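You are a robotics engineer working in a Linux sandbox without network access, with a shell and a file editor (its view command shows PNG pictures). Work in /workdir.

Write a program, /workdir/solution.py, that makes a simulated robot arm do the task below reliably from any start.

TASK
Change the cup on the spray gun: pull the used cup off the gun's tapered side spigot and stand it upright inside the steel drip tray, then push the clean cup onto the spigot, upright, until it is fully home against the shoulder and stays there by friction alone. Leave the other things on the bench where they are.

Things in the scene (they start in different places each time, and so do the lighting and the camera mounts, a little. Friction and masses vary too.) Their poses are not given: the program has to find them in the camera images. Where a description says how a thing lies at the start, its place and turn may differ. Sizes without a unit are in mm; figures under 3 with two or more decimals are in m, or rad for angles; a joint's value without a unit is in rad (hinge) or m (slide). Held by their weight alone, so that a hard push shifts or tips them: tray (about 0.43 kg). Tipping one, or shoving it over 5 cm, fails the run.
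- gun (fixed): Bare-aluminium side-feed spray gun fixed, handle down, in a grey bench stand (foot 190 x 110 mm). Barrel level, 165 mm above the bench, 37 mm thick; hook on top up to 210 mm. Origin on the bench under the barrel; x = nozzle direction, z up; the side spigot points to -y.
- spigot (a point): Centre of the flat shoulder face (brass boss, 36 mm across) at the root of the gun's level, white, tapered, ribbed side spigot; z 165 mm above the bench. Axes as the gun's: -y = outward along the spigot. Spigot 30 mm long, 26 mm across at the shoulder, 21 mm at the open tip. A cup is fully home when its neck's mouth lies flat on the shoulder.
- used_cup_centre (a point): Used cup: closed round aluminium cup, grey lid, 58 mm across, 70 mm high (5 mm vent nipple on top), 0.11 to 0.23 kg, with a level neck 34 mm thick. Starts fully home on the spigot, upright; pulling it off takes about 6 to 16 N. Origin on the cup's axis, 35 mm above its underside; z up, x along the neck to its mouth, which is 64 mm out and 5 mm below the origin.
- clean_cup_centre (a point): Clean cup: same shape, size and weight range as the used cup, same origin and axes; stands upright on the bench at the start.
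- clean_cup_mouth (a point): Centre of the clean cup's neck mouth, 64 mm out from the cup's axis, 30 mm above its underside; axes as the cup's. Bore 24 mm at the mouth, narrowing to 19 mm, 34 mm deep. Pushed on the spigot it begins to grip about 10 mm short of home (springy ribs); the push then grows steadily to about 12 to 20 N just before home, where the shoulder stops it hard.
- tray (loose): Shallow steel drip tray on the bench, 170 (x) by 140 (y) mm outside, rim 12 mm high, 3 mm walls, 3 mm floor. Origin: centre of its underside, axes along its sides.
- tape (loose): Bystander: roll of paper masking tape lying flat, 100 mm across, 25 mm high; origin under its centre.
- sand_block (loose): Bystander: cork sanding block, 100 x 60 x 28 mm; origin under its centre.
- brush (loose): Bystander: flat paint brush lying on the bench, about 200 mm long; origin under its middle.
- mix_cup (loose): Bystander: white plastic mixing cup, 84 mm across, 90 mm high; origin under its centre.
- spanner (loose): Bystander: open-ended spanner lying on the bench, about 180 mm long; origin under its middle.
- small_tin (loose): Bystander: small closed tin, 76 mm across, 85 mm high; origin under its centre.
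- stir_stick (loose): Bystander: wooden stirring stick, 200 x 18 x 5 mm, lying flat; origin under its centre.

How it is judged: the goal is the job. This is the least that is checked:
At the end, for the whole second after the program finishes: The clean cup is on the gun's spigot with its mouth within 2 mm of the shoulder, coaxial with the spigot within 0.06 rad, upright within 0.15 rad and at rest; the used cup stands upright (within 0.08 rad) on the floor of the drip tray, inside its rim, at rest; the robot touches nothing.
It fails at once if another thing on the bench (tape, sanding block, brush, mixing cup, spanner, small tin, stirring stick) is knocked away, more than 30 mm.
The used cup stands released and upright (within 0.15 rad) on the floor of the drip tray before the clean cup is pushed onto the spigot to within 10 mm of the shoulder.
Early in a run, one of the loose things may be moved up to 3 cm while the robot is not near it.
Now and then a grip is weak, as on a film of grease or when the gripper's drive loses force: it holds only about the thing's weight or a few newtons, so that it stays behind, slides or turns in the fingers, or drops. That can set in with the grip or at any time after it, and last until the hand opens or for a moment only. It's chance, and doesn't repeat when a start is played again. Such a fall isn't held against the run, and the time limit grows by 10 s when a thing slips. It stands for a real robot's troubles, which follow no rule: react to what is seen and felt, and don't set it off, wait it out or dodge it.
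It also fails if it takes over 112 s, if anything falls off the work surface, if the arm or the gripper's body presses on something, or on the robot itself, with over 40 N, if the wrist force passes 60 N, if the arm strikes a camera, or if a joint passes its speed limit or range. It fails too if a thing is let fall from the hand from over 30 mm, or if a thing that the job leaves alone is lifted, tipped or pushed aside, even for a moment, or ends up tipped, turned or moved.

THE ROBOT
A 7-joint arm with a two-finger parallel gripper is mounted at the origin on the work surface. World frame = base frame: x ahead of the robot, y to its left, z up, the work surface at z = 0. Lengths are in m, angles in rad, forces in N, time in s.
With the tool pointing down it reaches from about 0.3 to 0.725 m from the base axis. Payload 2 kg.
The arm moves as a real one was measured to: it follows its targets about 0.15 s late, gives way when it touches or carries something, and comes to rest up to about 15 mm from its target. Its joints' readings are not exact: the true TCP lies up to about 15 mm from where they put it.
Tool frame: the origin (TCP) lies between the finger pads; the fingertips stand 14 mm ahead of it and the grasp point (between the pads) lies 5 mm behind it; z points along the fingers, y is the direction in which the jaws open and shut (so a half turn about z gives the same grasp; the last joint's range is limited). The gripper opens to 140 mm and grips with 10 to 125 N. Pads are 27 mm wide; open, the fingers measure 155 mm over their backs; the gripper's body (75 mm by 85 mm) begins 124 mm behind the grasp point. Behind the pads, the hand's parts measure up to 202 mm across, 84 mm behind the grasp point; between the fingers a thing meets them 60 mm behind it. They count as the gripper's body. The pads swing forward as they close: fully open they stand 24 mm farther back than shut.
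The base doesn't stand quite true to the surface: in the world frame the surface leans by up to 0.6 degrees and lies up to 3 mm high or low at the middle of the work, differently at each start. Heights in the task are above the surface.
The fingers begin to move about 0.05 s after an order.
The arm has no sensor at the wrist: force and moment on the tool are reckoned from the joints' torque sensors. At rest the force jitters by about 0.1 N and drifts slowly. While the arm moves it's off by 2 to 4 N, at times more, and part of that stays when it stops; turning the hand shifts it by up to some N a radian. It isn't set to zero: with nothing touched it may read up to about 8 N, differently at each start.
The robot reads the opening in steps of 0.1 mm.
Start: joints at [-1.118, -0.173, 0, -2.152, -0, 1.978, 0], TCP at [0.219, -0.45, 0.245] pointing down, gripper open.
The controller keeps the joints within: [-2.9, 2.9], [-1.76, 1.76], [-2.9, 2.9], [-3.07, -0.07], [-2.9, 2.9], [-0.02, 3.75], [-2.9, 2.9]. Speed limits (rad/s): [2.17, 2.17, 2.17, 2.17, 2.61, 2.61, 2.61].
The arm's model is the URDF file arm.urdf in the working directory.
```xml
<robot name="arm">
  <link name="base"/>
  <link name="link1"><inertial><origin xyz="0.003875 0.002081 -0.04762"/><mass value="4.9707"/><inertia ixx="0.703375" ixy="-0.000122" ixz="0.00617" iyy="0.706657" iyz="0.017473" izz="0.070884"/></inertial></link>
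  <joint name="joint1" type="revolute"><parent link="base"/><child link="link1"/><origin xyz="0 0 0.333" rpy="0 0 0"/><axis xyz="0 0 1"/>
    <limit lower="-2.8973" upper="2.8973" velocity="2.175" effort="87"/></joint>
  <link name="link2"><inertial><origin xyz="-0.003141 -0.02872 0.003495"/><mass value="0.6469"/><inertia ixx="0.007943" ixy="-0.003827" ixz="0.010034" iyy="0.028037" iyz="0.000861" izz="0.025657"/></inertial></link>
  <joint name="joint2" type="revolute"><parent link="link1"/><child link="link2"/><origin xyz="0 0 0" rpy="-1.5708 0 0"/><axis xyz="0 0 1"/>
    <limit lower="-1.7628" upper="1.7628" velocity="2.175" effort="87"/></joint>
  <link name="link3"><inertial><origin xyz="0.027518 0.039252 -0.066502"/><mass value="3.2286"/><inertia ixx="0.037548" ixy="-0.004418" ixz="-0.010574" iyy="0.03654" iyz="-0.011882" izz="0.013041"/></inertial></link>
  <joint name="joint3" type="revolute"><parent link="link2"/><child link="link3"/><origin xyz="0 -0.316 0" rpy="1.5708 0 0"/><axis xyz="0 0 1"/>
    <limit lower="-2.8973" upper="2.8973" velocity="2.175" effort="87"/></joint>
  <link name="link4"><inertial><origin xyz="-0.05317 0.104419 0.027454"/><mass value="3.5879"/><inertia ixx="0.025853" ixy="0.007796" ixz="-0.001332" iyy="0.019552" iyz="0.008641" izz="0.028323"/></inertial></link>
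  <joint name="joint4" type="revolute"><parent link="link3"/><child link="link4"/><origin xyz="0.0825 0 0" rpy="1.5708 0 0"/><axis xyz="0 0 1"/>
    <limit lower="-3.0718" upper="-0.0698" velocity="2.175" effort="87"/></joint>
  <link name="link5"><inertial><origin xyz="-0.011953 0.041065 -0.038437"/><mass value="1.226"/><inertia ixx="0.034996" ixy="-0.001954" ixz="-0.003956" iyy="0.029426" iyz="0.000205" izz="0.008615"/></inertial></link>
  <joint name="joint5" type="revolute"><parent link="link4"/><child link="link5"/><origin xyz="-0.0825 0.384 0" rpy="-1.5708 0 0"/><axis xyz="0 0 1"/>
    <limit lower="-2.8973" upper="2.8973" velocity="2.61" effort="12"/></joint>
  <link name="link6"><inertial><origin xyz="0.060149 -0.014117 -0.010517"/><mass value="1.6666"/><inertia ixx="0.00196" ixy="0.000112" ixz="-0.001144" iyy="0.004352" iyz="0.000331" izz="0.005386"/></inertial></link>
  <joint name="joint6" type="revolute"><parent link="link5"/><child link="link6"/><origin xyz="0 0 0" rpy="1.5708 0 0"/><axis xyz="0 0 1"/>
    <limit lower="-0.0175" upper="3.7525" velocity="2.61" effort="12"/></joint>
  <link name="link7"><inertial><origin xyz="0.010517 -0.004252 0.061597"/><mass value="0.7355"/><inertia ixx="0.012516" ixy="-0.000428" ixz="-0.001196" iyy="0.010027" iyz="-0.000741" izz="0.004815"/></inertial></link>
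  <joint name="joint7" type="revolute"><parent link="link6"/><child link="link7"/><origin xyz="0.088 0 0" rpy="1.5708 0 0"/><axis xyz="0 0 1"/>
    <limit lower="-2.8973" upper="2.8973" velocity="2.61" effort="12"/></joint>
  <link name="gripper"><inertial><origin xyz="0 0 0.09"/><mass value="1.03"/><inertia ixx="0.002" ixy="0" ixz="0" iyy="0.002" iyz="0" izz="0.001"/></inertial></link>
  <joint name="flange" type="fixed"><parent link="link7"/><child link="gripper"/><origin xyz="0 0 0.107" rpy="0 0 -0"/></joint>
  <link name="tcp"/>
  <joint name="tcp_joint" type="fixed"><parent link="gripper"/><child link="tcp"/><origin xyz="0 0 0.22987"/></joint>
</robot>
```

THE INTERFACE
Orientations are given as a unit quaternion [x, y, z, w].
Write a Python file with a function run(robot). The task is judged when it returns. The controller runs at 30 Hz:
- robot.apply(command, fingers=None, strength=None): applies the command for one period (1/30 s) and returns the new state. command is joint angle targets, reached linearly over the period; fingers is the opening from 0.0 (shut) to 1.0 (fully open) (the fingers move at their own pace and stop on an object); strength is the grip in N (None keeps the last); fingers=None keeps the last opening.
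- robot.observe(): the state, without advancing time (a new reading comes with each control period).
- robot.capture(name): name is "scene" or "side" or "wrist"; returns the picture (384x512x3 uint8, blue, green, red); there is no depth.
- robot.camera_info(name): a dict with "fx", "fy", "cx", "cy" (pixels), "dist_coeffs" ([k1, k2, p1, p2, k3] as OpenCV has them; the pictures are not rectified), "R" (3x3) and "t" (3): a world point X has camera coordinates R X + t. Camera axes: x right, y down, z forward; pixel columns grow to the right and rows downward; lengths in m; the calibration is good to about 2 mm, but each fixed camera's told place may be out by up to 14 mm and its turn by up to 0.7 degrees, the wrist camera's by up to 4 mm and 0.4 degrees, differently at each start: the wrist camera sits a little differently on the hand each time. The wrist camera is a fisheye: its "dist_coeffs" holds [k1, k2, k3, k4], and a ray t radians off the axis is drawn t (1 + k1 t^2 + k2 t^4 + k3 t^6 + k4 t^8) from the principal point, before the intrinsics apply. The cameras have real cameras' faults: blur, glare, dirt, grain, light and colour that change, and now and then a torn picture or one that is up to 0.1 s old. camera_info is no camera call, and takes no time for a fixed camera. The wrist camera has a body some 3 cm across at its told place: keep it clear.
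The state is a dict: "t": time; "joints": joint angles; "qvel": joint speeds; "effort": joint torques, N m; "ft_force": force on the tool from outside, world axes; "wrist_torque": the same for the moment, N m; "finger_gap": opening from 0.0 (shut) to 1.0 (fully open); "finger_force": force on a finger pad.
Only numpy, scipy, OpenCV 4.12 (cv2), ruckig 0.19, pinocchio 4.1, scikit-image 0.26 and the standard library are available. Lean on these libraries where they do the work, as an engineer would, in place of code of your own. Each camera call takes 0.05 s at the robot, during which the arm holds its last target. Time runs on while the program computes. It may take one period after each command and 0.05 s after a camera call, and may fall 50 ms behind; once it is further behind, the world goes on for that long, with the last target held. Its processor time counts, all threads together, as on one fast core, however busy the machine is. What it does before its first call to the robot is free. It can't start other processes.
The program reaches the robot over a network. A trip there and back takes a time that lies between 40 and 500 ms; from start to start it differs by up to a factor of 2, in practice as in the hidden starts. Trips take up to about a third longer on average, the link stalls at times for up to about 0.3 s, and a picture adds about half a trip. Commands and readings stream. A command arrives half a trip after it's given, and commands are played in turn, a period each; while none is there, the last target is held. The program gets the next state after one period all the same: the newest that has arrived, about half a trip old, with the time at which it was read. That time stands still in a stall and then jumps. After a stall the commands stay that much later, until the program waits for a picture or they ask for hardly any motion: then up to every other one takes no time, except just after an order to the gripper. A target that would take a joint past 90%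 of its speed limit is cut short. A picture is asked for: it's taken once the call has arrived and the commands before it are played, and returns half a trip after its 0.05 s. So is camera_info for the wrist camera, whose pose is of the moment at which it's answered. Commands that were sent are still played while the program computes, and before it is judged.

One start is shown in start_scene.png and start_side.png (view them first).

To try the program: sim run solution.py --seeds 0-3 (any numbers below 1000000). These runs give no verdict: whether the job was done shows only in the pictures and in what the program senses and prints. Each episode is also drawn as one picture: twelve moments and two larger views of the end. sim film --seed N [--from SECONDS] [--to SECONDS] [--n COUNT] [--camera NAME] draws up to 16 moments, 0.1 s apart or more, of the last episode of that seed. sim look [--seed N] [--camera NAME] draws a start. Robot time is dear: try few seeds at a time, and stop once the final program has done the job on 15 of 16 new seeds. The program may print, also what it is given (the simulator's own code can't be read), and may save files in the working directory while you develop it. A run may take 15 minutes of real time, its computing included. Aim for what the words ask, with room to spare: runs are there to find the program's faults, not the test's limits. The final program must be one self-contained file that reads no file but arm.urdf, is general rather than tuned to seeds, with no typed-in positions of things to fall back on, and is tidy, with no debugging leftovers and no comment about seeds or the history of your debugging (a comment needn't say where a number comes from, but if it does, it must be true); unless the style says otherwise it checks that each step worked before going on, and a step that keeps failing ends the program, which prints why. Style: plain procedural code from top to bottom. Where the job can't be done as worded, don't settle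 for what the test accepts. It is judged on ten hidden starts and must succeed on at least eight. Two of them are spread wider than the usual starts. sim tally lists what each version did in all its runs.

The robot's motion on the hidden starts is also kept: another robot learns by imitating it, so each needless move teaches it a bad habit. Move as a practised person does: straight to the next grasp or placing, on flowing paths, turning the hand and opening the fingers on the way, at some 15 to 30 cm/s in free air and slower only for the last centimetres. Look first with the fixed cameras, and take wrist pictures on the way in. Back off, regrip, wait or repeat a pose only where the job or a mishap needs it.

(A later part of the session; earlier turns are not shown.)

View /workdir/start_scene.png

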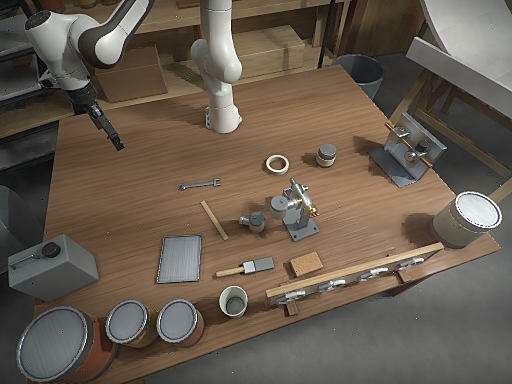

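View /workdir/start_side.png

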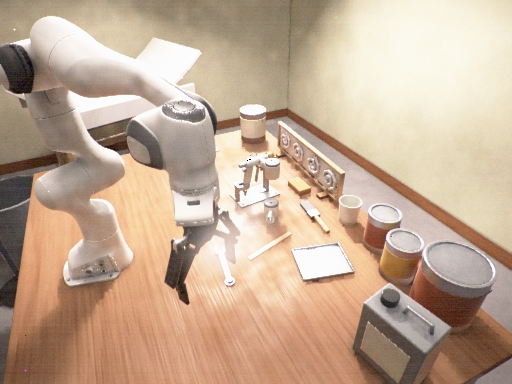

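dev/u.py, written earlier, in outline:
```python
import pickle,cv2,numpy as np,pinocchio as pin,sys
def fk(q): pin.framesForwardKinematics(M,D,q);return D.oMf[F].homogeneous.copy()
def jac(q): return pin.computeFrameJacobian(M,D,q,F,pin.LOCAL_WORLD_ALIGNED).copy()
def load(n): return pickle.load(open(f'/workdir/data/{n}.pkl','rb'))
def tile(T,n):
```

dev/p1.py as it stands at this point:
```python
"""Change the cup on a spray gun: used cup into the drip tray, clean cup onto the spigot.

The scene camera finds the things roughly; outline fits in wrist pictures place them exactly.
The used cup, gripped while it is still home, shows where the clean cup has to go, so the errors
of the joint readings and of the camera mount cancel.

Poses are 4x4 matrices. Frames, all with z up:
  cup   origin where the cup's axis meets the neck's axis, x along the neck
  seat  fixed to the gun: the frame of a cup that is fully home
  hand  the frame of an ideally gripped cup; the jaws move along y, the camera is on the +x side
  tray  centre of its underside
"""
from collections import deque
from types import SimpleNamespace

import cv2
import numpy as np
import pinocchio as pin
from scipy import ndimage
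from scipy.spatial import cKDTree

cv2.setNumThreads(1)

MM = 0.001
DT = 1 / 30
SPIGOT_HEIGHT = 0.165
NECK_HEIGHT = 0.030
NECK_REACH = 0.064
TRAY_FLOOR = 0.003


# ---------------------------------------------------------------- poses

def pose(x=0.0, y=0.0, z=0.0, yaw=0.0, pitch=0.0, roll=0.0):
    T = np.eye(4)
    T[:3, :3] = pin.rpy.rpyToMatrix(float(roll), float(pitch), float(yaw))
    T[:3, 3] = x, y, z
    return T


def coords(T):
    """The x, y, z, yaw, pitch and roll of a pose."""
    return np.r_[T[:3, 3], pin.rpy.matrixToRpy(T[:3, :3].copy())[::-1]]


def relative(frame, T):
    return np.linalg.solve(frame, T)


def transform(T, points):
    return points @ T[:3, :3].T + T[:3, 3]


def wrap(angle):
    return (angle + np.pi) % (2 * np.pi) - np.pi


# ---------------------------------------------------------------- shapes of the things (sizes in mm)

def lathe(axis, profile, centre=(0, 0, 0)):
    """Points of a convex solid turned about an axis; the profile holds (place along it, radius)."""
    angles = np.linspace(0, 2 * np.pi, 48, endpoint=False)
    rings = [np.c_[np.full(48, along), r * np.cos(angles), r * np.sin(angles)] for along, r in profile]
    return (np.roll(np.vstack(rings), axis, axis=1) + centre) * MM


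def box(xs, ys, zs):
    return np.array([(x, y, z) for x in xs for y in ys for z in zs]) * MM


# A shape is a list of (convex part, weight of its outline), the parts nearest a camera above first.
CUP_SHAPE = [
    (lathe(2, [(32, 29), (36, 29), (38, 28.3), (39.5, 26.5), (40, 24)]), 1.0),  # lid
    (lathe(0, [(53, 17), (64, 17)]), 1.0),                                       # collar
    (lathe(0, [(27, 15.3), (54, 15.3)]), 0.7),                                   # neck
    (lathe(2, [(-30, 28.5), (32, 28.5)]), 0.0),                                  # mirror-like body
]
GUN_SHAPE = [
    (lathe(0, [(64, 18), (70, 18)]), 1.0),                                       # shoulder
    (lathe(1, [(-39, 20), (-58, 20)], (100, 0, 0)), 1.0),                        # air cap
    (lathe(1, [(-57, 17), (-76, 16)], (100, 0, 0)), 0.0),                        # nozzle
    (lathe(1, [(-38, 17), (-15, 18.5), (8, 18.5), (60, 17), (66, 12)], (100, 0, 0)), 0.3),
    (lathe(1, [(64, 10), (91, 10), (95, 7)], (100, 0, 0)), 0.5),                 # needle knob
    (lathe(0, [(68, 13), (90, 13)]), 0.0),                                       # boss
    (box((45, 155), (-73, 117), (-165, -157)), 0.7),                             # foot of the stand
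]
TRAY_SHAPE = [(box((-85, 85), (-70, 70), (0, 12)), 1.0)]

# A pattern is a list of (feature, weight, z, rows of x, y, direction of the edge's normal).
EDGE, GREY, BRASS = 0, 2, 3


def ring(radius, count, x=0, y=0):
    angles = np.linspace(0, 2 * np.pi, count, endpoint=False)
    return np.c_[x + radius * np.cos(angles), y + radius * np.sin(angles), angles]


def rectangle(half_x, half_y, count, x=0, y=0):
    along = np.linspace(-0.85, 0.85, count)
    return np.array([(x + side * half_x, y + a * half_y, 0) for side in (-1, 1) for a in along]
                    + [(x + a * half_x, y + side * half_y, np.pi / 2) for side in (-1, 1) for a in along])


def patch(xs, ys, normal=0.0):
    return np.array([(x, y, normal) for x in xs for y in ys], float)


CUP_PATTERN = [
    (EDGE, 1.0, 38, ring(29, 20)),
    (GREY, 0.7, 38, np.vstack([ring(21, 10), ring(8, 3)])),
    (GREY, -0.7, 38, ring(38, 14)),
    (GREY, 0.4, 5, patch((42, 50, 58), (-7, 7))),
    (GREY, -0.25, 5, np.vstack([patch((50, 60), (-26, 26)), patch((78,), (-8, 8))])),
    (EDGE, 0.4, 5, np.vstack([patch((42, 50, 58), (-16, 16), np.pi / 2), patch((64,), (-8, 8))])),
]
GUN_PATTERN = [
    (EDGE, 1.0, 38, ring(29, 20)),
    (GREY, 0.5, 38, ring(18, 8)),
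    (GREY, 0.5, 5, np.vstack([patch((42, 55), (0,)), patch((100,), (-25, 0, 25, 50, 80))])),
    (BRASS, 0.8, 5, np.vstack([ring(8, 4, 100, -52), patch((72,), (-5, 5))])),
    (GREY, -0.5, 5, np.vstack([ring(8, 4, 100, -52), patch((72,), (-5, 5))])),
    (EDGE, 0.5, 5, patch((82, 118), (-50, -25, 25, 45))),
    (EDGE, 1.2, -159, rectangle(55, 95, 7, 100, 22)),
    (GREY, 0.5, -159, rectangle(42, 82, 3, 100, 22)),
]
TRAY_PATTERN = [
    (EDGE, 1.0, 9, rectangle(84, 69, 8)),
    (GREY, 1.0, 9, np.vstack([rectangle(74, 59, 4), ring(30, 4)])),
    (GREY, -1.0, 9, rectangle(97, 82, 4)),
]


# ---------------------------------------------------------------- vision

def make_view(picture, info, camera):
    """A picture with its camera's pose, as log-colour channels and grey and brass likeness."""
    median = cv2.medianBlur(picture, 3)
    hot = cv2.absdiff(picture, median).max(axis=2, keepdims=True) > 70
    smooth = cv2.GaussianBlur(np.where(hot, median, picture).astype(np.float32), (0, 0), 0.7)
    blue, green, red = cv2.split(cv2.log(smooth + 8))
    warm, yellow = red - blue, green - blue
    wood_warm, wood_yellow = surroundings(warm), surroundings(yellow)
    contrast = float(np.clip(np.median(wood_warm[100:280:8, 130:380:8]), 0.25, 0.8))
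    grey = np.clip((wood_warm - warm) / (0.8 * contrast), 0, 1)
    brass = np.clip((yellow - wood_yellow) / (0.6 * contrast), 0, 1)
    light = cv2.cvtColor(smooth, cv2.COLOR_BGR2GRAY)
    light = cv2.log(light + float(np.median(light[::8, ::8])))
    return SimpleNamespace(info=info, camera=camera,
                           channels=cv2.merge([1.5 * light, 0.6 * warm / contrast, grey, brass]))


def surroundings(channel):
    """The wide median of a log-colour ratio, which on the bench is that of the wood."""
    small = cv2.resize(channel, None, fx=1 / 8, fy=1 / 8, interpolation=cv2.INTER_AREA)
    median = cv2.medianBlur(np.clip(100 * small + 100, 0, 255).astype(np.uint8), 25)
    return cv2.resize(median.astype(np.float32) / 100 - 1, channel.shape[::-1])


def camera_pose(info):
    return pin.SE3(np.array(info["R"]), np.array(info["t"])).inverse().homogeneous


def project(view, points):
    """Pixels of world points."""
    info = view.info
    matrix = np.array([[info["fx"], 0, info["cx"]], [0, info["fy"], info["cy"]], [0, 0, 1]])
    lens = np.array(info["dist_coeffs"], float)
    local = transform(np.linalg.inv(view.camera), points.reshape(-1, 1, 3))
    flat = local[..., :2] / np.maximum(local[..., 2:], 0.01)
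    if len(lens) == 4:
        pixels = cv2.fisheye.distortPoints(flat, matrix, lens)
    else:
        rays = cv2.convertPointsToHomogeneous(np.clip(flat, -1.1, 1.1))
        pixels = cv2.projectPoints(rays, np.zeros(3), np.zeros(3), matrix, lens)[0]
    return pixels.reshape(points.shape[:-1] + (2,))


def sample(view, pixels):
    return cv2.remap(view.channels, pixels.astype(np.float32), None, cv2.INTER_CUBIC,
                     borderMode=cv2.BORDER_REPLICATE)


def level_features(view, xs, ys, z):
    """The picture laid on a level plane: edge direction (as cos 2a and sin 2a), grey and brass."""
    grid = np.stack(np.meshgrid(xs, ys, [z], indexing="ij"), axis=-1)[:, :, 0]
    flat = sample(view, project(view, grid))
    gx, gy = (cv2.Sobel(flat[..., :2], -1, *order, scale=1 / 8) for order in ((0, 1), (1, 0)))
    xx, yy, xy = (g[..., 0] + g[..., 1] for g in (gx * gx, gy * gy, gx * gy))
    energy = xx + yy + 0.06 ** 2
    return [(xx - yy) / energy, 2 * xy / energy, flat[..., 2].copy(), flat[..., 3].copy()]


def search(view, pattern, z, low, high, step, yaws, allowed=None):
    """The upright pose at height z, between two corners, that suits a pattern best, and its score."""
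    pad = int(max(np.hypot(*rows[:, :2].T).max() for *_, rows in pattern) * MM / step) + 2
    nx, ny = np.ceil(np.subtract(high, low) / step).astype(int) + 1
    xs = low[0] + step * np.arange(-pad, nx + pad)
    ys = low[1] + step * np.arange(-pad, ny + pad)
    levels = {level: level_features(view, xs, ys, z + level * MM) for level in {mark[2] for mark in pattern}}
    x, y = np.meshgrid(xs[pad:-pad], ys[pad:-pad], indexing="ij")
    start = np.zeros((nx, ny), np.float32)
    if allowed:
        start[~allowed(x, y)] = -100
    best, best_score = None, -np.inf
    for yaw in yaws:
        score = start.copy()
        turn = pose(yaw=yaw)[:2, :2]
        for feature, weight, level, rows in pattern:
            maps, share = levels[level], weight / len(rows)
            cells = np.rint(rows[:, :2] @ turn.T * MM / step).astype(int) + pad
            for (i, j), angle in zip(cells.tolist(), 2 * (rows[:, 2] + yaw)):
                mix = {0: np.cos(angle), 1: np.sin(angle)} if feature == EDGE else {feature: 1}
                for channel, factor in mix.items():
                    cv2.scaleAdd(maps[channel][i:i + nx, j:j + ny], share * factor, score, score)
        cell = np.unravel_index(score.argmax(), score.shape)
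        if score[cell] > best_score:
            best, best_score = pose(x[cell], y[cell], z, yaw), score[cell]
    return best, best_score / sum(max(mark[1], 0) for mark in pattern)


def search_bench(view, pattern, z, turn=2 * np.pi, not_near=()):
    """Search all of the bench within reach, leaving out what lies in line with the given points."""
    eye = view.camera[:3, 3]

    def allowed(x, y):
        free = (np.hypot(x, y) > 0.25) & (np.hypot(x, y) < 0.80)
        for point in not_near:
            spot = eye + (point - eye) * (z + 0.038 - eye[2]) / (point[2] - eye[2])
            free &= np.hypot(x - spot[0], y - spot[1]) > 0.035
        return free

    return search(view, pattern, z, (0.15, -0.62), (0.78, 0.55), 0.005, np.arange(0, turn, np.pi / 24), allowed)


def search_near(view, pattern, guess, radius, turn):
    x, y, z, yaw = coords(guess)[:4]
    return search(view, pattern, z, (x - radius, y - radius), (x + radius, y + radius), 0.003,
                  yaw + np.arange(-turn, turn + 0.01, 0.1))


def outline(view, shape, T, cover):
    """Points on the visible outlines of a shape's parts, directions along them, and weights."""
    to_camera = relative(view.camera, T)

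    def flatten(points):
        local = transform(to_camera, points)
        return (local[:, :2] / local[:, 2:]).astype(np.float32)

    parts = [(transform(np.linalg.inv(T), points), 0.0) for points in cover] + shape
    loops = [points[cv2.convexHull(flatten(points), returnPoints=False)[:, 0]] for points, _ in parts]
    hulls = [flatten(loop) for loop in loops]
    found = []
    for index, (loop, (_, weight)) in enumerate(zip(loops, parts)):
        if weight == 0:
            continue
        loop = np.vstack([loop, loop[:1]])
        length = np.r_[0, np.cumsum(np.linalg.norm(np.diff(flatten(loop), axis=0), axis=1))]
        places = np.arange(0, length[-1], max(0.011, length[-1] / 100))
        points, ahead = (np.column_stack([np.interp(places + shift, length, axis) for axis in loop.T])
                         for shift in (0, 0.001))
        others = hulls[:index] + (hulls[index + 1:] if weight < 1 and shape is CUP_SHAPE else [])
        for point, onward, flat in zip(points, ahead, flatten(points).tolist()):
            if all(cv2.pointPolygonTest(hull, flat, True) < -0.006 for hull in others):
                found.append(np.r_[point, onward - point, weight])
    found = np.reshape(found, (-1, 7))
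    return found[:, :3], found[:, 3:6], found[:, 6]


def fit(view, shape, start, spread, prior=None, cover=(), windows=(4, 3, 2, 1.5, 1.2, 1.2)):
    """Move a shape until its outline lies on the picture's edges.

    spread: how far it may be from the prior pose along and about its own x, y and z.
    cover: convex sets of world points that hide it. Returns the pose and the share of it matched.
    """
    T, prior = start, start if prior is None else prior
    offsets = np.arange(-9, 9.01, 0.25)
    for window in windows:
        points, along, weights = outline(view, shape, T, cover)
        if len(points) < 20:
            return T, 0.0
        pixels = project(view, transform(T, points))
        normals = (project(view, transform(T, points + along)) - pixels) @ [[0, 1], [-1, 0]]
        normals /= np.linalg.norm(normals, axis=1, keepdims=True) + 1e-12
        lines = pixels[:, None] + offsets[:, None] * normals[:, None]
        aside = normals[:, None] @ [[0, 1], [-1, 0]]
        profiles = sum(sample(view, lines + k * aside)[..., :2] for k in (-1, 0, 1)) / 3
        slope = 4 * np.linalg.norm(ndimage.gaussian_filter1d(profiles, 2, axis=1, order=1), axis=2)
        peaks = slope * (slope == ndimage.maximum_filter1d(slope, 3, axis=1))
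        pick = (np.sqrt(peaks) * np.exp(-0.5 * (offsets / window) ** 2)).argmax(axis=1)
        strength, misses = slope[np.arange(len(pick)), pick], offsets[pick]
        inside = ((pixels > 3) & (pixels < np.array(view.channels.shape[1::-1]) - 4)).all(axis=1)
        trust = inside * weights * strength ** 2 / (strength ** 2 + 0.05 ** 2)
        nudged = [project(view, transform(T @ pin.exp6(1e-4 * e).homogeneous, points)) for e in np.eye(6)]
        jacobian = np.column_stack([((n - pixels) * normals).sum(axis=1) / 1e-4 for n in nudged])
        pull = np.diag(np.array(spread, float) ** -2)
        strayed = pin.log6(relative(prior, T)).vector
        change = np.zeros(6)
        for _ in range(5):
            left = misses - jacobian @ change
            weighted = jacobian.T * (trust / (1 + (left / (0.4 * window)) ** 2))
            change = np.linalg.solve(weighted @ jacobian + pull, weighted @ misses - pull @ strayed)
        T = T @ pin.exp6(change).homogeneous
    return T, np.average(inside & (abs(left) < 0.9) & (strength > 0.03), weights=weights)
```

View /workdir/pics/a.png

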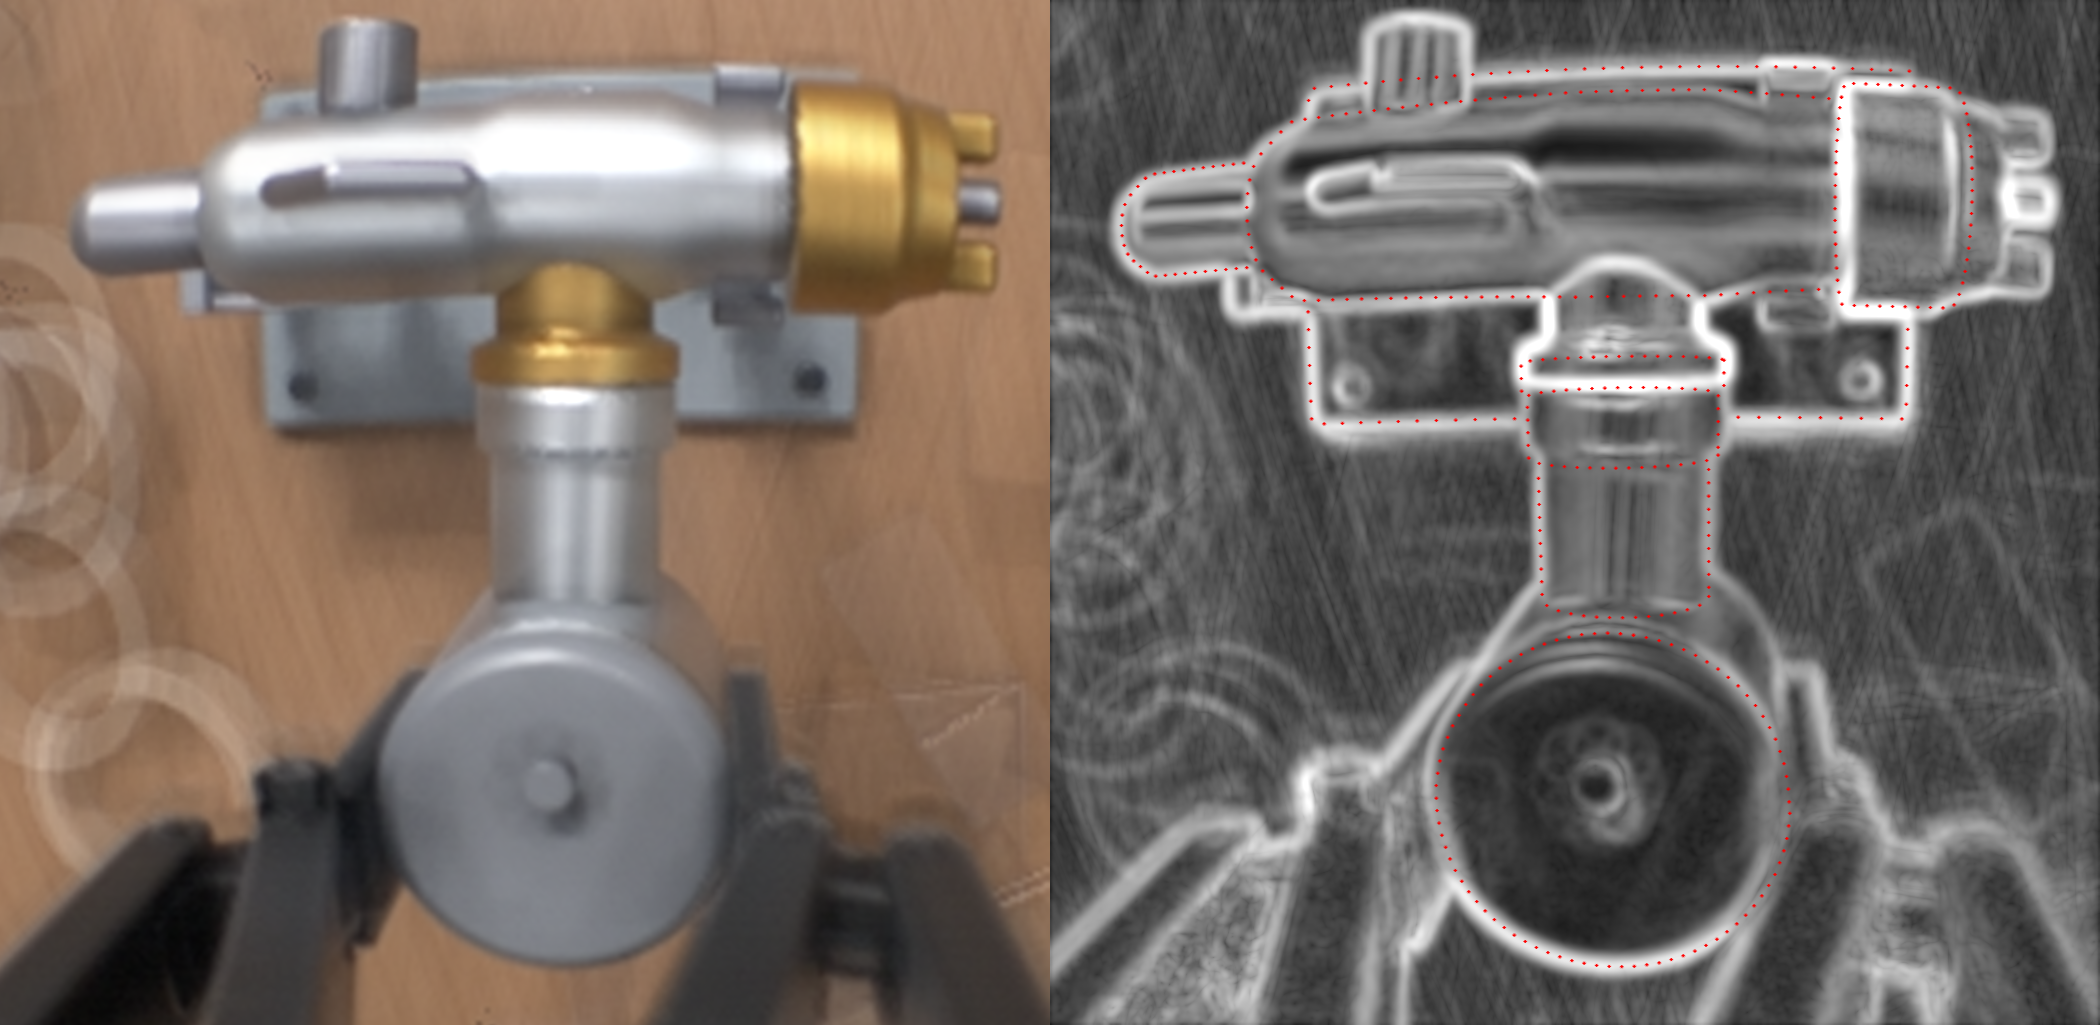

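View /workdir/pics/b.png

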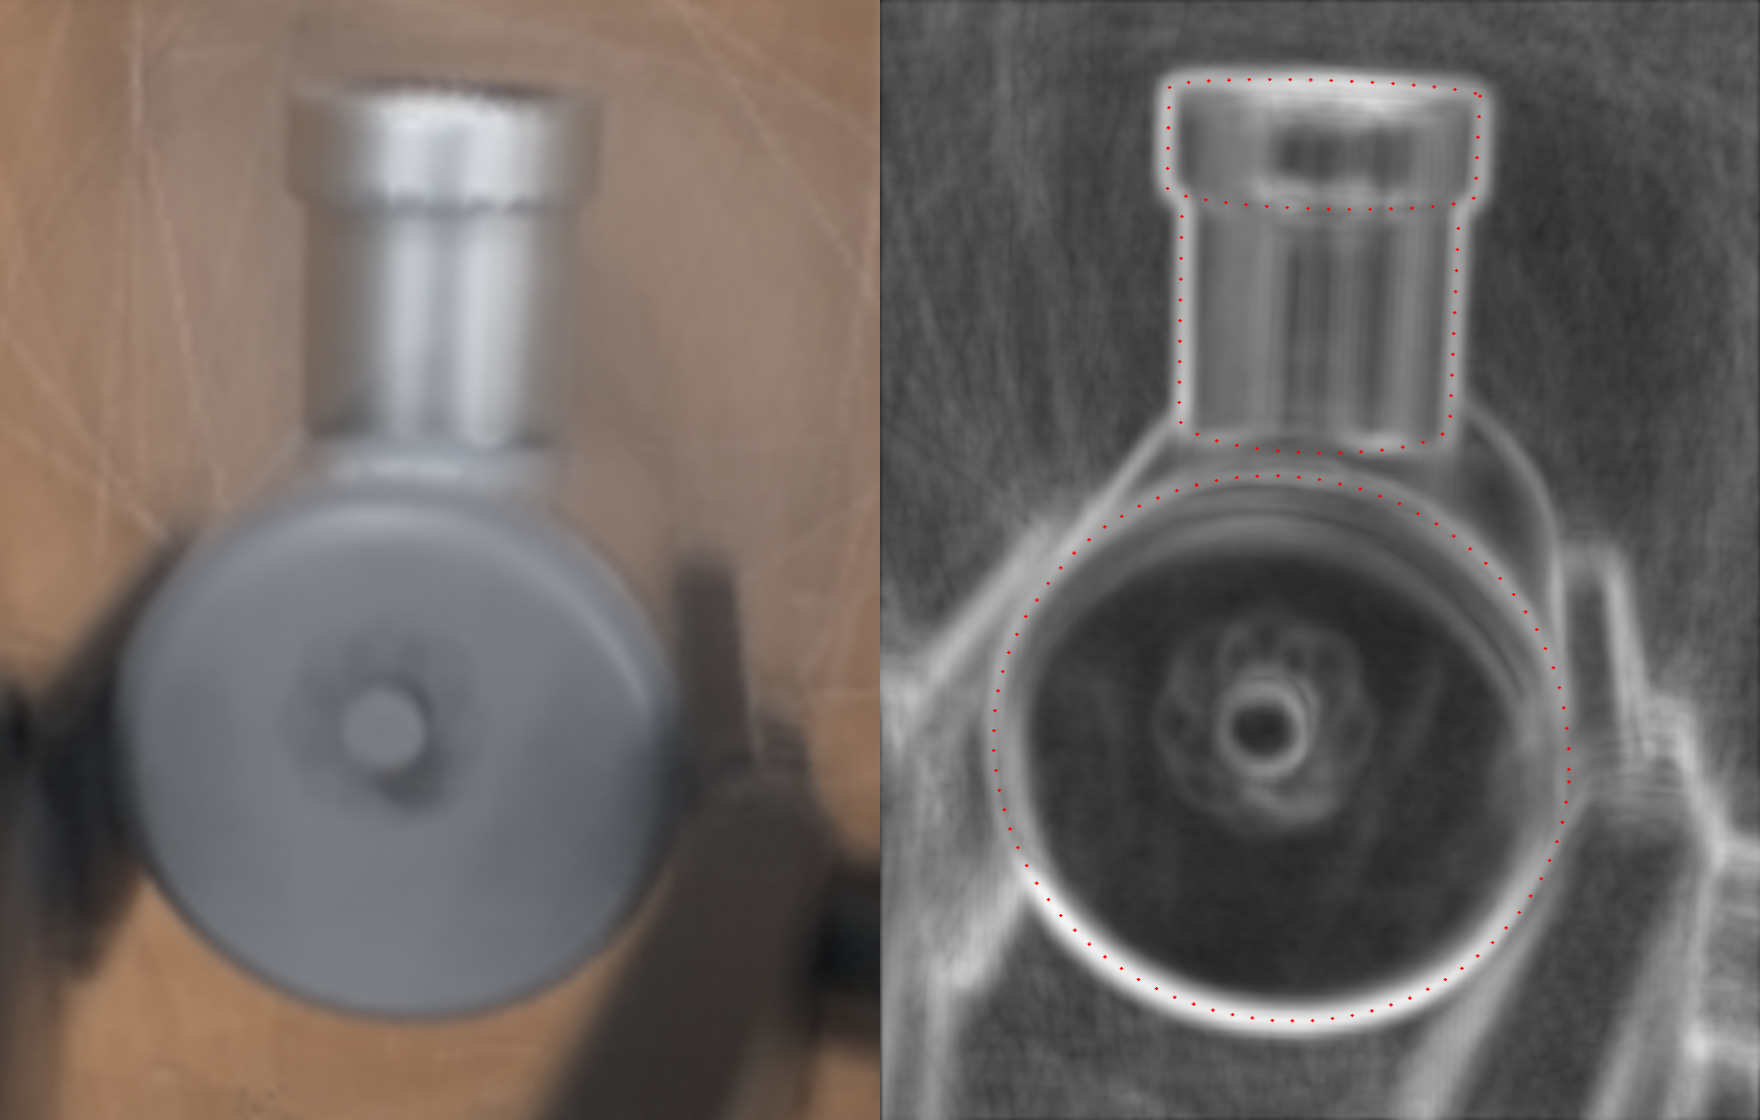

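```bash
cd /workdir; python3 - <<'E'
s=open('dev/p1.py').read()
s=s[:s.index('def outline(')]+'''def outline(view, shape, T, cover):
    """Points on the visible outlines of a shape's parts, directions along them, and weights."""
    to_camera = relative(view.camera, T)

    def flatten(points):
        local = transform(to_camera, points)
        return (local[:, :2] / local[:, 2:]).astype(np.float32)

    hulls, found = [], []
    for part, weight in [(transform(np.linalg.inv(T), points), 0.0) for points in cover] + shape:
        corners = cv2.convexHull(flatten(part), returnPoints=False)[:, 0]
        loop = part[np.r_[corners, corners[0]]]
        if weight > 0:
            length = np.r_[0, np.cumsum(np.linalg.norm(np.diff(flatten(loop), axis=0), axis=1))]
            places = np.arange(0, length[-1], max(0.009, length[-1] / 100))
            points, ahead = (np.column_stack([np.interp(places + shift, length, axis) for axis in loop.T])
                             for shift in (0, 0.001))
            for point, onward, flat in zip(points, ahead, flatten(points).tolist()):
                if all(cv2.pointPolygonTest(hull, flat, True) < -0.006 for hull in hulls):
                    found.append((*point, *(onward - point), weight))
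        hulls.append(flatten(loop))
    found = np.reshape(found, (-1, 7))
    return found[:, :3], found[:, 3:6], found[:, 6]


def find_edges(view, pixels, normals, window):
    """For each pixel, the distance along its normal to the likeliest edge, and that edge's strength."""
    offsets = np.arange(-9, 9.01, 0.25)
    lines = pixels[:, None] + offsets[:, None] * normals[:, None]
    aside = normals[:, None] @ [[0, 1], [-1, 0]]
    profiles = sum(sample(view, lines + k * aside)[..., :2] for k in (-1, 0, 1)) / 3
    slope = 4 * np.linalg.norm(ndimage.gaussian_filter1d(profiles, 2, axis=1, order=1), axis=2)
    peaks = slope * (slope == ndimage.maximum_filter1d(slope, 3, axis=1))
    pick = (np.sqrt(peaks) * np.exp(-0.5 * (offsets / window) ** 2)).argmax(axis=1)
    inside = ((pixels > 3) & (pixels < np.array(view.channels.shape[1::-1]) - 4)).all(axis=1)
    return offsets[pick], slope[np.arange(len(pick)), pick] * inside


def fit(view, shape, start, spread, prior=None, cover=(), windows=(4, 3, 2, 1.5, 1.2, 1.2)):
    """Move a shape until its outline lies on the picture's edges.

    spread: how far it may be from the prior pose along and about its own x, y and z.
    cover: convex sets of world points that hide it. Returns the pose and the share of it matched.
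    """
    T, prior = start, start if prior is None else prior
    for window in windows:
        points, along, weights = outline(view, shape, T, cover)
        if len(points) < 20:
            return T, 0.0
        pixels = project(view, transform(T, points))
        normals = (project(view, transform(T, points + along)) - pixels) @ [[0, 1], [-1, 0]]
        normals /= np.linalg.norm(normals, axis=1, keepdims=True) + 1e-12
        misses, strength = find_edges(view, pixels, normals, window)
        trust = weights * strength ** 2 / (strength ** 2 + 0.05 ** 2)
        nudged = [project(view, transform(T @ pin.exp6(1e-4 * e).homogeneous, points)) for e in np.eye(6)]
        jacobian = np.column_stack([((n - pixels) * normals).sum(axis=1) / 1e-4 for n in nudged])
        pull = np.diag(np.array(spread, float) ** -2)
        strayed = pin.log6(relative(prior, T)).vector
        change = np.zeros(6)
        for _ in range(5):
            left = misses - jacobian @ change
            weighted = jacobian.T * (trust / (1 + (left / (0.4 * window)) ** 2))
            change = np.linalg.solve(weighted @ jacobian + pull, weighted @ misses - pull @ strayed)
        T = T @ pin.exp6(change).homogeneous
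    return T, np.average((abs(left) < 0.9) & (strength > 0.03), weights=weights)

'''
open('dev/p1.py','w').write(s)
E
cat > dev/cal.py <<'E'
from u import *
import types
from scipy.optimize import least_squares
from scipy.spatial import ConvexHull
S=types.ModuleType('S');exec(''.join(open(f'dev/p{i}.py').read() for i in(1,2,3)),S.__dict__)
lathe,box=S.lathe,S.box
P0=dict(lidz=32,fil=4,colr=17,colx=53,neck=15.3,flx=71,flr=18,boss=14,bx=100,cap0=-39,cap1=-56,capr=20,br=18.5,br2=16.5,bend=66,knr=10,kend=95,fx=100,fy=22,fz=-157,sy=35,sr=9,sx=135,horn=-76,hr=16,mr=17)
SIG=dict(colr=.2,flr=.2,br=.3,fz=1,mr=.2)
def shapes(p):
    p=types.SimpleNamespace(**dict(zip(P0,p)));f=p.fil;c=(p.bx,0,0)
    cup=[(lathe(2,[(p.lidz,29),(40-f,29),(40-.5*f,29-.134*f),(40-.134*f,29-.5*f),(40,29-f)]),1.0),(lathe(0,[(64,p.mr)]),.701),(lathe(0,[(p.colx,p.colr),(64,p.colr)]),1.002),
      (lathe(0,[(20,14),(29,14)]),0),(lathe(0,[(27,p.neck),(54,p.neck)]),1.003),(lathe(2,[(-30,28.5),(32,28.5)]),0)]
    gun=[(lathe(0,[(72,12),(88,12)]),0),(lathe(0,[(64,p.flr),(p.flx,p.flr)]),1.004),(lathe(1,[(-56,17),(-72,12)],c),0),(lathe(1,[(p.cap0,p.capr),(p.cap1,p.capr)],c),1.005),(box((p.bx-p.hr,p.bx+p.hr),(-66,p.horn),(0,4)),.506),
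      (lathe(1,[(-38,p.br2),(-15,p.br),(8,p.br),(p.bend-7,p.br2),(p.bend,12)],c),.307),(lathe(1,[(64,p.knr),(p.kend-3,p.knr),(p.kend,p.knr-3)],c),.508),(lathe(0,[(68,p.boss),(90,p.boss)]),1.009),(lathe(0,[(110,p.sr),(p.sx,p.sr)],(0,p.sy,0)),.51),
      (box((p.fx-55,p.fx+55),(p.fy-95,p.fy+95),(-165,p.fz)),.711)]
    return dict(cup=cup,gun=gun,seated=gun[:2]+cup+gun[2:])
seeds=[1,2,4,5,6,7,8,10,11];V={}
for s in seeds:
    o=load(f'a_{s}')
    for fi,kind in[(0,'seated'),(1,'seated'),(4,'cup'),(5,'cup'),(6,'cup'),(7,'cup'),(8,'gun'),(9,'seated')]:
        pi,_,cam,(T,m)=o['fits'][fi];_,im,st,_=o['pics'][pi];a=types.SimpleNamespace(state=st,hand=S.hand_pose(st['joints']))
        cov=S.fingers(a)
        if kind=='gun':cov=[S.transform(o['fits'][7][3][0],p) for p,_ in S.CUP_SHAPE]
        if fi==9:T=o['fits'][1][3][0]
        V[s,fi]=types.SimpleNamespace(v=S.make_view(im,o['info']['wrist'],cam),T=T,kind=kind,cov=cov,hand=a.hand)
o=load('sv_10');c=o['info'];Mt=np.linalg.inv(fk(o['q']))@S.camera_pose(c)
for i,x,y in[(2,.5558,.1101),(4,.551,.1194),(5,.5662,.1063),(6,.5597,.1077)]:
    im,q=o['pics'][i];V['sv',i]=types.SimpleNamespace(v=S.make_view(im,c,fk(q)@Mt),T=S.pose(x,y,.164,1.325,.02,.015),kind='seated',cov=[])
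level=lambda T:S.pose(*S.coords(T)[:4])
def refit(sh):
    for (s,fi),w in V.items():
        if w.kind!='cup': w.pr,w.sp=level(w.T),[.02,.02,.02,.02,.02,.2]
        elif fi==4: w.pr,w.sp=w.hand@S.relative(V[s,1].hand,V[s,1].T),[.01,.01,.01,.003,.003,.2]
        elif fi==7: w.pr,w.sp=w.hand@S.relative(V[s,6].hand,V[s,6].T),[.01,.01,.01,.003,.003,.2]
        else:
            g=V[s,1].T;w.pr=w.T.copy();w.pr[:3,:3]=(g@S.pose(yaw=S.coords(S.relative(g,w.T))[3]))[:3,:3];w.sp=[.01,.01,.01,.003,.003,.2]
        w.T,w.m=S.fit(w.v,sh[w.kind],w.T,w.sp,w.pr,w.cov)
def report():
    mo=S.pose(.064);hh=lambda k:S.relative(V[k].hand,V[k].T)
    for name,f in[('used free-seated',lambda s:(hh((s,1)),hh((s,4)))),('clean free-seated',lambda s:(hh((s,9)),hh((s,7)))),('clean bench-seated',lambda s:(hh((s,9)),hh((s,6)))),('gun hover',lambda s:(V[s,1].T,V[s,0].T)),('gun standoff',lambda s:(V[s,1].T,V[s,8].T)),('gun final',lambda s:(V[s,1].T,V[s,9].T)),('cup hover',lambda s:(V[s,6].T,V[s,5].T)),('tilt',lambda s:(level(V[s,1].T),V[s,1].T))]:
        d=np.array([S.coords(S.relative(f(s)[0]@mo,f(s)[1]@mo)) for s in seeds])*1e3;print('%20s'%name,d.mean(0).round(1),d.std(0).round(1),d[:,2].round(1))
    print('match',{fi:round(np.mean([V[s,fi].m for s in seeds]),2).item() for fi in(0,1,4,5,6,7,8,9)},'z',np.mean([V[s,1].T[2,3] for s in seeds]),np.mean([V[s,5].T[2,3] for s in seeds]))
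def dist(part,C,rays):
    l=S.transform(C,part);f=l[:,:2]/l[:,2:];h=f[cv2.convexHull(f.astype('f4'),returnPoints=False)[:,0]];e=np.roll(h,-1,0)-h;n=e@[[0,-1],[1,0]];L=np.linalg.norm(n,axis=1);k=L>1e-5;n=n[k]/L[k,None]
    return (rays@n.T-(n*h[k]).sum(1)).max(1)*240
if __name__=='__main__':
  p=np.array(list(P0.values()),float);p0=p.copy();sg=np.array([SIG.get(k,3) for k in P0])
  for it in range(5):
    sh=shapes(p);refit(sh)
    if it in(0,4):report()
    shd=[shapes(p+.02*e) for e in np.eye(len(p))];H=np.diag(20/sg**2);g=H@(p-p0)
    for w in V.values():
        pts,al,wt=S.outline(w.v,sh[w.kind],w.T,w.cov);px=S.project(w.v,S.transform(w.T,pts));n=(S.project(w.v,S.transform(w.T,pts+al))-px)@[[0,1],[-1,0]];n/=np.linalg.norm(n,axis=1,keepdims=True)+1e-12
        m,st=S.find_edges(w.v,px,n,2 if it<2 else 1.3);c=w.v.info;K=np.array([[c['fx'],0,c['cx']],[0,c['fy'],c['cy']],[0,0,1]])
        rays=cv2.fisheye.undistortPoints((px+m[:,None]*n)[:,None],K,c['dist_coeffs'])[:,0];C=S.relative(w.v.camera,w.T)
        def res(shape,C,base=None):
            r=np.zeros(len(wt)) if base is None else base.copy()
            for (part,k),(p1,_) in zip(shape,sh[w.kind]):
                if k and (wt==k).any() and (base is None or (part!=p1).any()): r[wt==k]=dist(part,C,rays[wt==k])
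            return r
        r=res(sh[w.kind],C);A=np.array([(res(x[w.kind],C,r)-r)/.02 for x in shd]).T;B=np.array([(res(sh[w.kind],C@pin.exp6(1e-5*e).homogeneous)-r)/1e-5 for e in np.eye(6)]).T
        W=wt*st**2/(st**2+.05**2)/(1+(r/(1 if it<2 else .6))**2);pu=np.diag(np.array(w.sp)**-2.);Bi=np.linalg.inv(B.T*W@B+pu);AB=A.T*W@B
        H+=A.T*W@A-AB@Bi@AB.T;g+=A.T*W@r-AB@Bi@(B.T*W@r+pu@pin.log6(S.relative(w.pr,w.T)).vector)
    p-=np.linalg.solve(H,g);print(dict(zip(P0,p.round(1).tolist())))
E
time python3 dev/cal.py
```

```text
    used free-seated [  2.6  -1.2   3.7 -21.    0.4  -0. ] [ 0.9  0.3  1.5 13.5  0.6  0.1] [2.6 4.  5.2 6.5 2.6 1.3 3.2 3.1 4.5]
   clean free-seated [  3.7  -0.8   5.3 -12.9  -0.9  -2.9] [ 0.7  0.4  1.  14.2 15.2 11.3] [3.2 5.8 4.5 4.9 6.7 5.6 6.3 6.2 4.8]
  clean bench-seated [  3.2  -1.    5.  -10.1  -1.2  -2.7] [ 0.7  0.3  1.4 11.9 15.2 11.5] [2.3 4.9 3.5 5.4 6.8 6.3 5.7 6.  4.2]
           gun hover [-0.9 -0.8 -0.8 -1.   8.5  1. ] [1.  0.9 2.9 9.  6.5 3.8] [ 0.6  3.9 -5.6  3.2 -1.9 -1.4 -4.4 -1.  -1.1]
        gun standoff [ 0.7 -0.1 -0.1  2.5  6.3  3.7] [0.8 0.3 1.9 3.5 4.5 3.1] [-0.1  1.4 -2.1 -3.4  3.4  1.4  0.1 -0.6 -0.9]
           gun final [ 0.1 -0.3 -0.1  1.7 -0.6  1.7] [0.2 0.1 0.3 1.5 1.5 2.6] [ 0.1  0.3 -0.2  0.4 -0.4 -0.4 -0.4 -0.4  0.2]
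           cup hover [ 0.1  0.1  0.6 -0.8 -0.6  0.1] [1.8 0.8 1.  8.5 0.7 0.1] [ 2.4  1.2 -0.4 -0.2  0.1 -0.2  1.3  1.5 -0.6]
                tilt [-0.   0.  -1.2  0.  18.6  7.1] [0.  0.  0.4 0.  5.7 6.3] [-1.7 -0.6 -1.7 -0.7 -1.1 -1.  -1.5 -1.1 -1.4]
match {0: 0.66, 1: 0.6, 4: 0.8, 5: 0.88, 6: 0.8, 7: 0.74, 8: 0.6, 9: 0.6} z 0.16507768253569025 0.034368004969583435
{'lidz': 31.3, 'fil': 4.3, 'colr': 17.1, 'colx': 53.1, 'neck': 15.2, 'flx': 71.4, 'flr': 17.9, 'boss': 13.5, 'bx': 99.0, 'cap0': -39.2, 'cap1': -55.0, 'capr': 20.0, 'br': 18.5, 'br2': 16.5, 'bend': 65.9, 'knr': 9.6, 'kend': 95.0, 'fx': 98.4, 'fy': 23.2, 'fz': -156.7, 'sy': 34.7, 'sr': 8.3, 'sx': 132.8, 'horn': -74.7, 'hr': 15.9, 'mr': 17.0}
{'lidz': 30.8, 'fil': 4.1, 'colr': 17.1, 'colx': 53.2, 'neck': 15.2, 'flx': 71.4, 'flr': 17.8, 'boss': 13.3, 'bx': 98.4, 'cap0': -39.3, 'cap1': -54.6, 'capr': 20.0, 'br': 18.5, 'br2': 16.6, 'bend': 65.8, 'knr': 9.5, 'kend': 95.0, 'fx': 97.4, 'fy': 23.8, 'fz': -156.7, 'sy': 35.3, 'sr': 7.3, 'sx': 131.8, 'horn': -73.9, 'hr': 15.9, 'mr': 17.0}
{'lidz': 30.7, 'fil': 3.9, 'colr': 17.1, 'colx': 53.2, 'neck': 15.2, 'flx': 71.3, 'flr': 17.9, 'boss': 13.3, 'bx': 98.1, 'cap0': -39.4, 'cap1': -54.5, 'capr': 20.0, 'br': 18.5, 'br2': 16.6, 'bend': 65.7, 'knr': 9.5, 'kend': 95.0, 'fx': 97.0, 'fy': 23.8, 'fz': -156.8, 'sy': 35.5, 'sr': 6.9, 'sx': 131.5, 'horn': -73.7, 'hr': 15.9, 'mr': 17.0}
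{'lidz': 30.7, 'fil': 3.8, 'colr': 17.1, 'colx': 53.2, 'neck': 15.2, 'flx': 71.2, 'flr': 17.9, 'boss': 13.2, 'bx': 97.9, 'cap0': -39.4, 'cap1': -54.4, 'capr': 20.0, 'br': 18.5, 'br2': 16.6, 'bend': 65.7, 'knr': 9.5, 'kend': 95.0, 'fx': 96.8, 'fy': 23.8, 'fz': -156.8, 'sy': 35.5, 'sr': 6.8, 'sx': 131.2, 'horn': -73.6, 'hr': 15.9, 'mr': 17.0}
    used free-seated [  1.3  -0.8   1.4 -17.7   0.4   0. ] [ 0.9  0.3  1.4 14.3  0.5  0.1] [ 0.3  1.3  2.9  3.4  2.5 -1.   0.7  0.3  2.5]
   clean free-seated [  2.2  -0.7   2.5 -16.1  10.9   5.7] [ 0.7  0.4  0.9 14.3 10.7  7.1] [1.2 3.  1.3 2.5 4.  3.1 2.4 3.  2. ]
  clean bench-seated [ 1.6 -0.7  2.1 -6.2 10.5  6.1] [ 0.8  0.3  1.2 10.3 10.7  7.2] [-0.3  1.9  1.6  2.9  3.7  3.7  2.   2.8  1.1]
           gun hover [-1.6 -0.7 -1.5 -0.3  4.9  3.1] [0.5 0.7 1.2 3.4 4.1 2.3] [-2.5  0.5 -4.  -1.5 -1.2 -0.2 -2.1 -1.3 -1.4]
        gun standoff [ 0.6  0.4 -1.   1.   4.6  3.7] [0.1 0.2 0.6 2.2 2.  2.4] [-2.  -0.6 -1.1 -0.4  0.1 -0.8 -1.7 -1.5 -0.5]
           gun final [ 0.1 -0.2 -0.2  1.2  0.1  0.8] [0.1 0.1 0.3 1.4 0.7 1.6] [ 0.   0.2 -0.4  0.1 -0.2 -0.4 -0.5 -0.7  0.3]
           cup hover [ 0.1  0.   0.6 -3.1 -0.6  0. ] [ 1.8  0.8  1.1 13.3  0.6  0.2] [ 2.5  1.4 -0.1 -1.1 -0.2 -0.3  1.7  1.5 -0.1]
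                tilt [-0.  -0.  -0.6  0.   9.2 -3.2] [0.  0.  0.3 0.  5.4 6.8] [-1.1 -0.1 -0.8 -0.2 -0.6 -0.2 -0.9 -0.6 -0.8]
match {0: 0.78, 1: 0.76, 4: 0.81, 5: 0.88, 6: 0.81, 7: 0.8, 8: 0.78, 9: 0.78} z 0.16699421677561793 0.034185355289564776
{'lidz': 30.8, 'fil': 3.5, 'colr': 17.1, 'colx': 53.2, 'neck': 15.2, 'flx': 71.0, 'flr': 17.9, 'boss': 13.2, 'bx': 97.7, 'cap0': -39.5, 'cap1': -54.4, 'capr': 20.0, 'br': 18.5, 'br2': 16.7, 'bend': 65.6, 'knr': 9.5, 'kend': 94.9, 'fx': 96.6, 'fy': 23.9, 'fz': -156.9, 'sy': 35.4, 'sr': 6.7, 'sx': 130.9, 'horn': -73.5, 'hr': 15.9, 'mr': 17.0}

real	0m17.800s
user	0m17.924s
sys	0m0.392s
```

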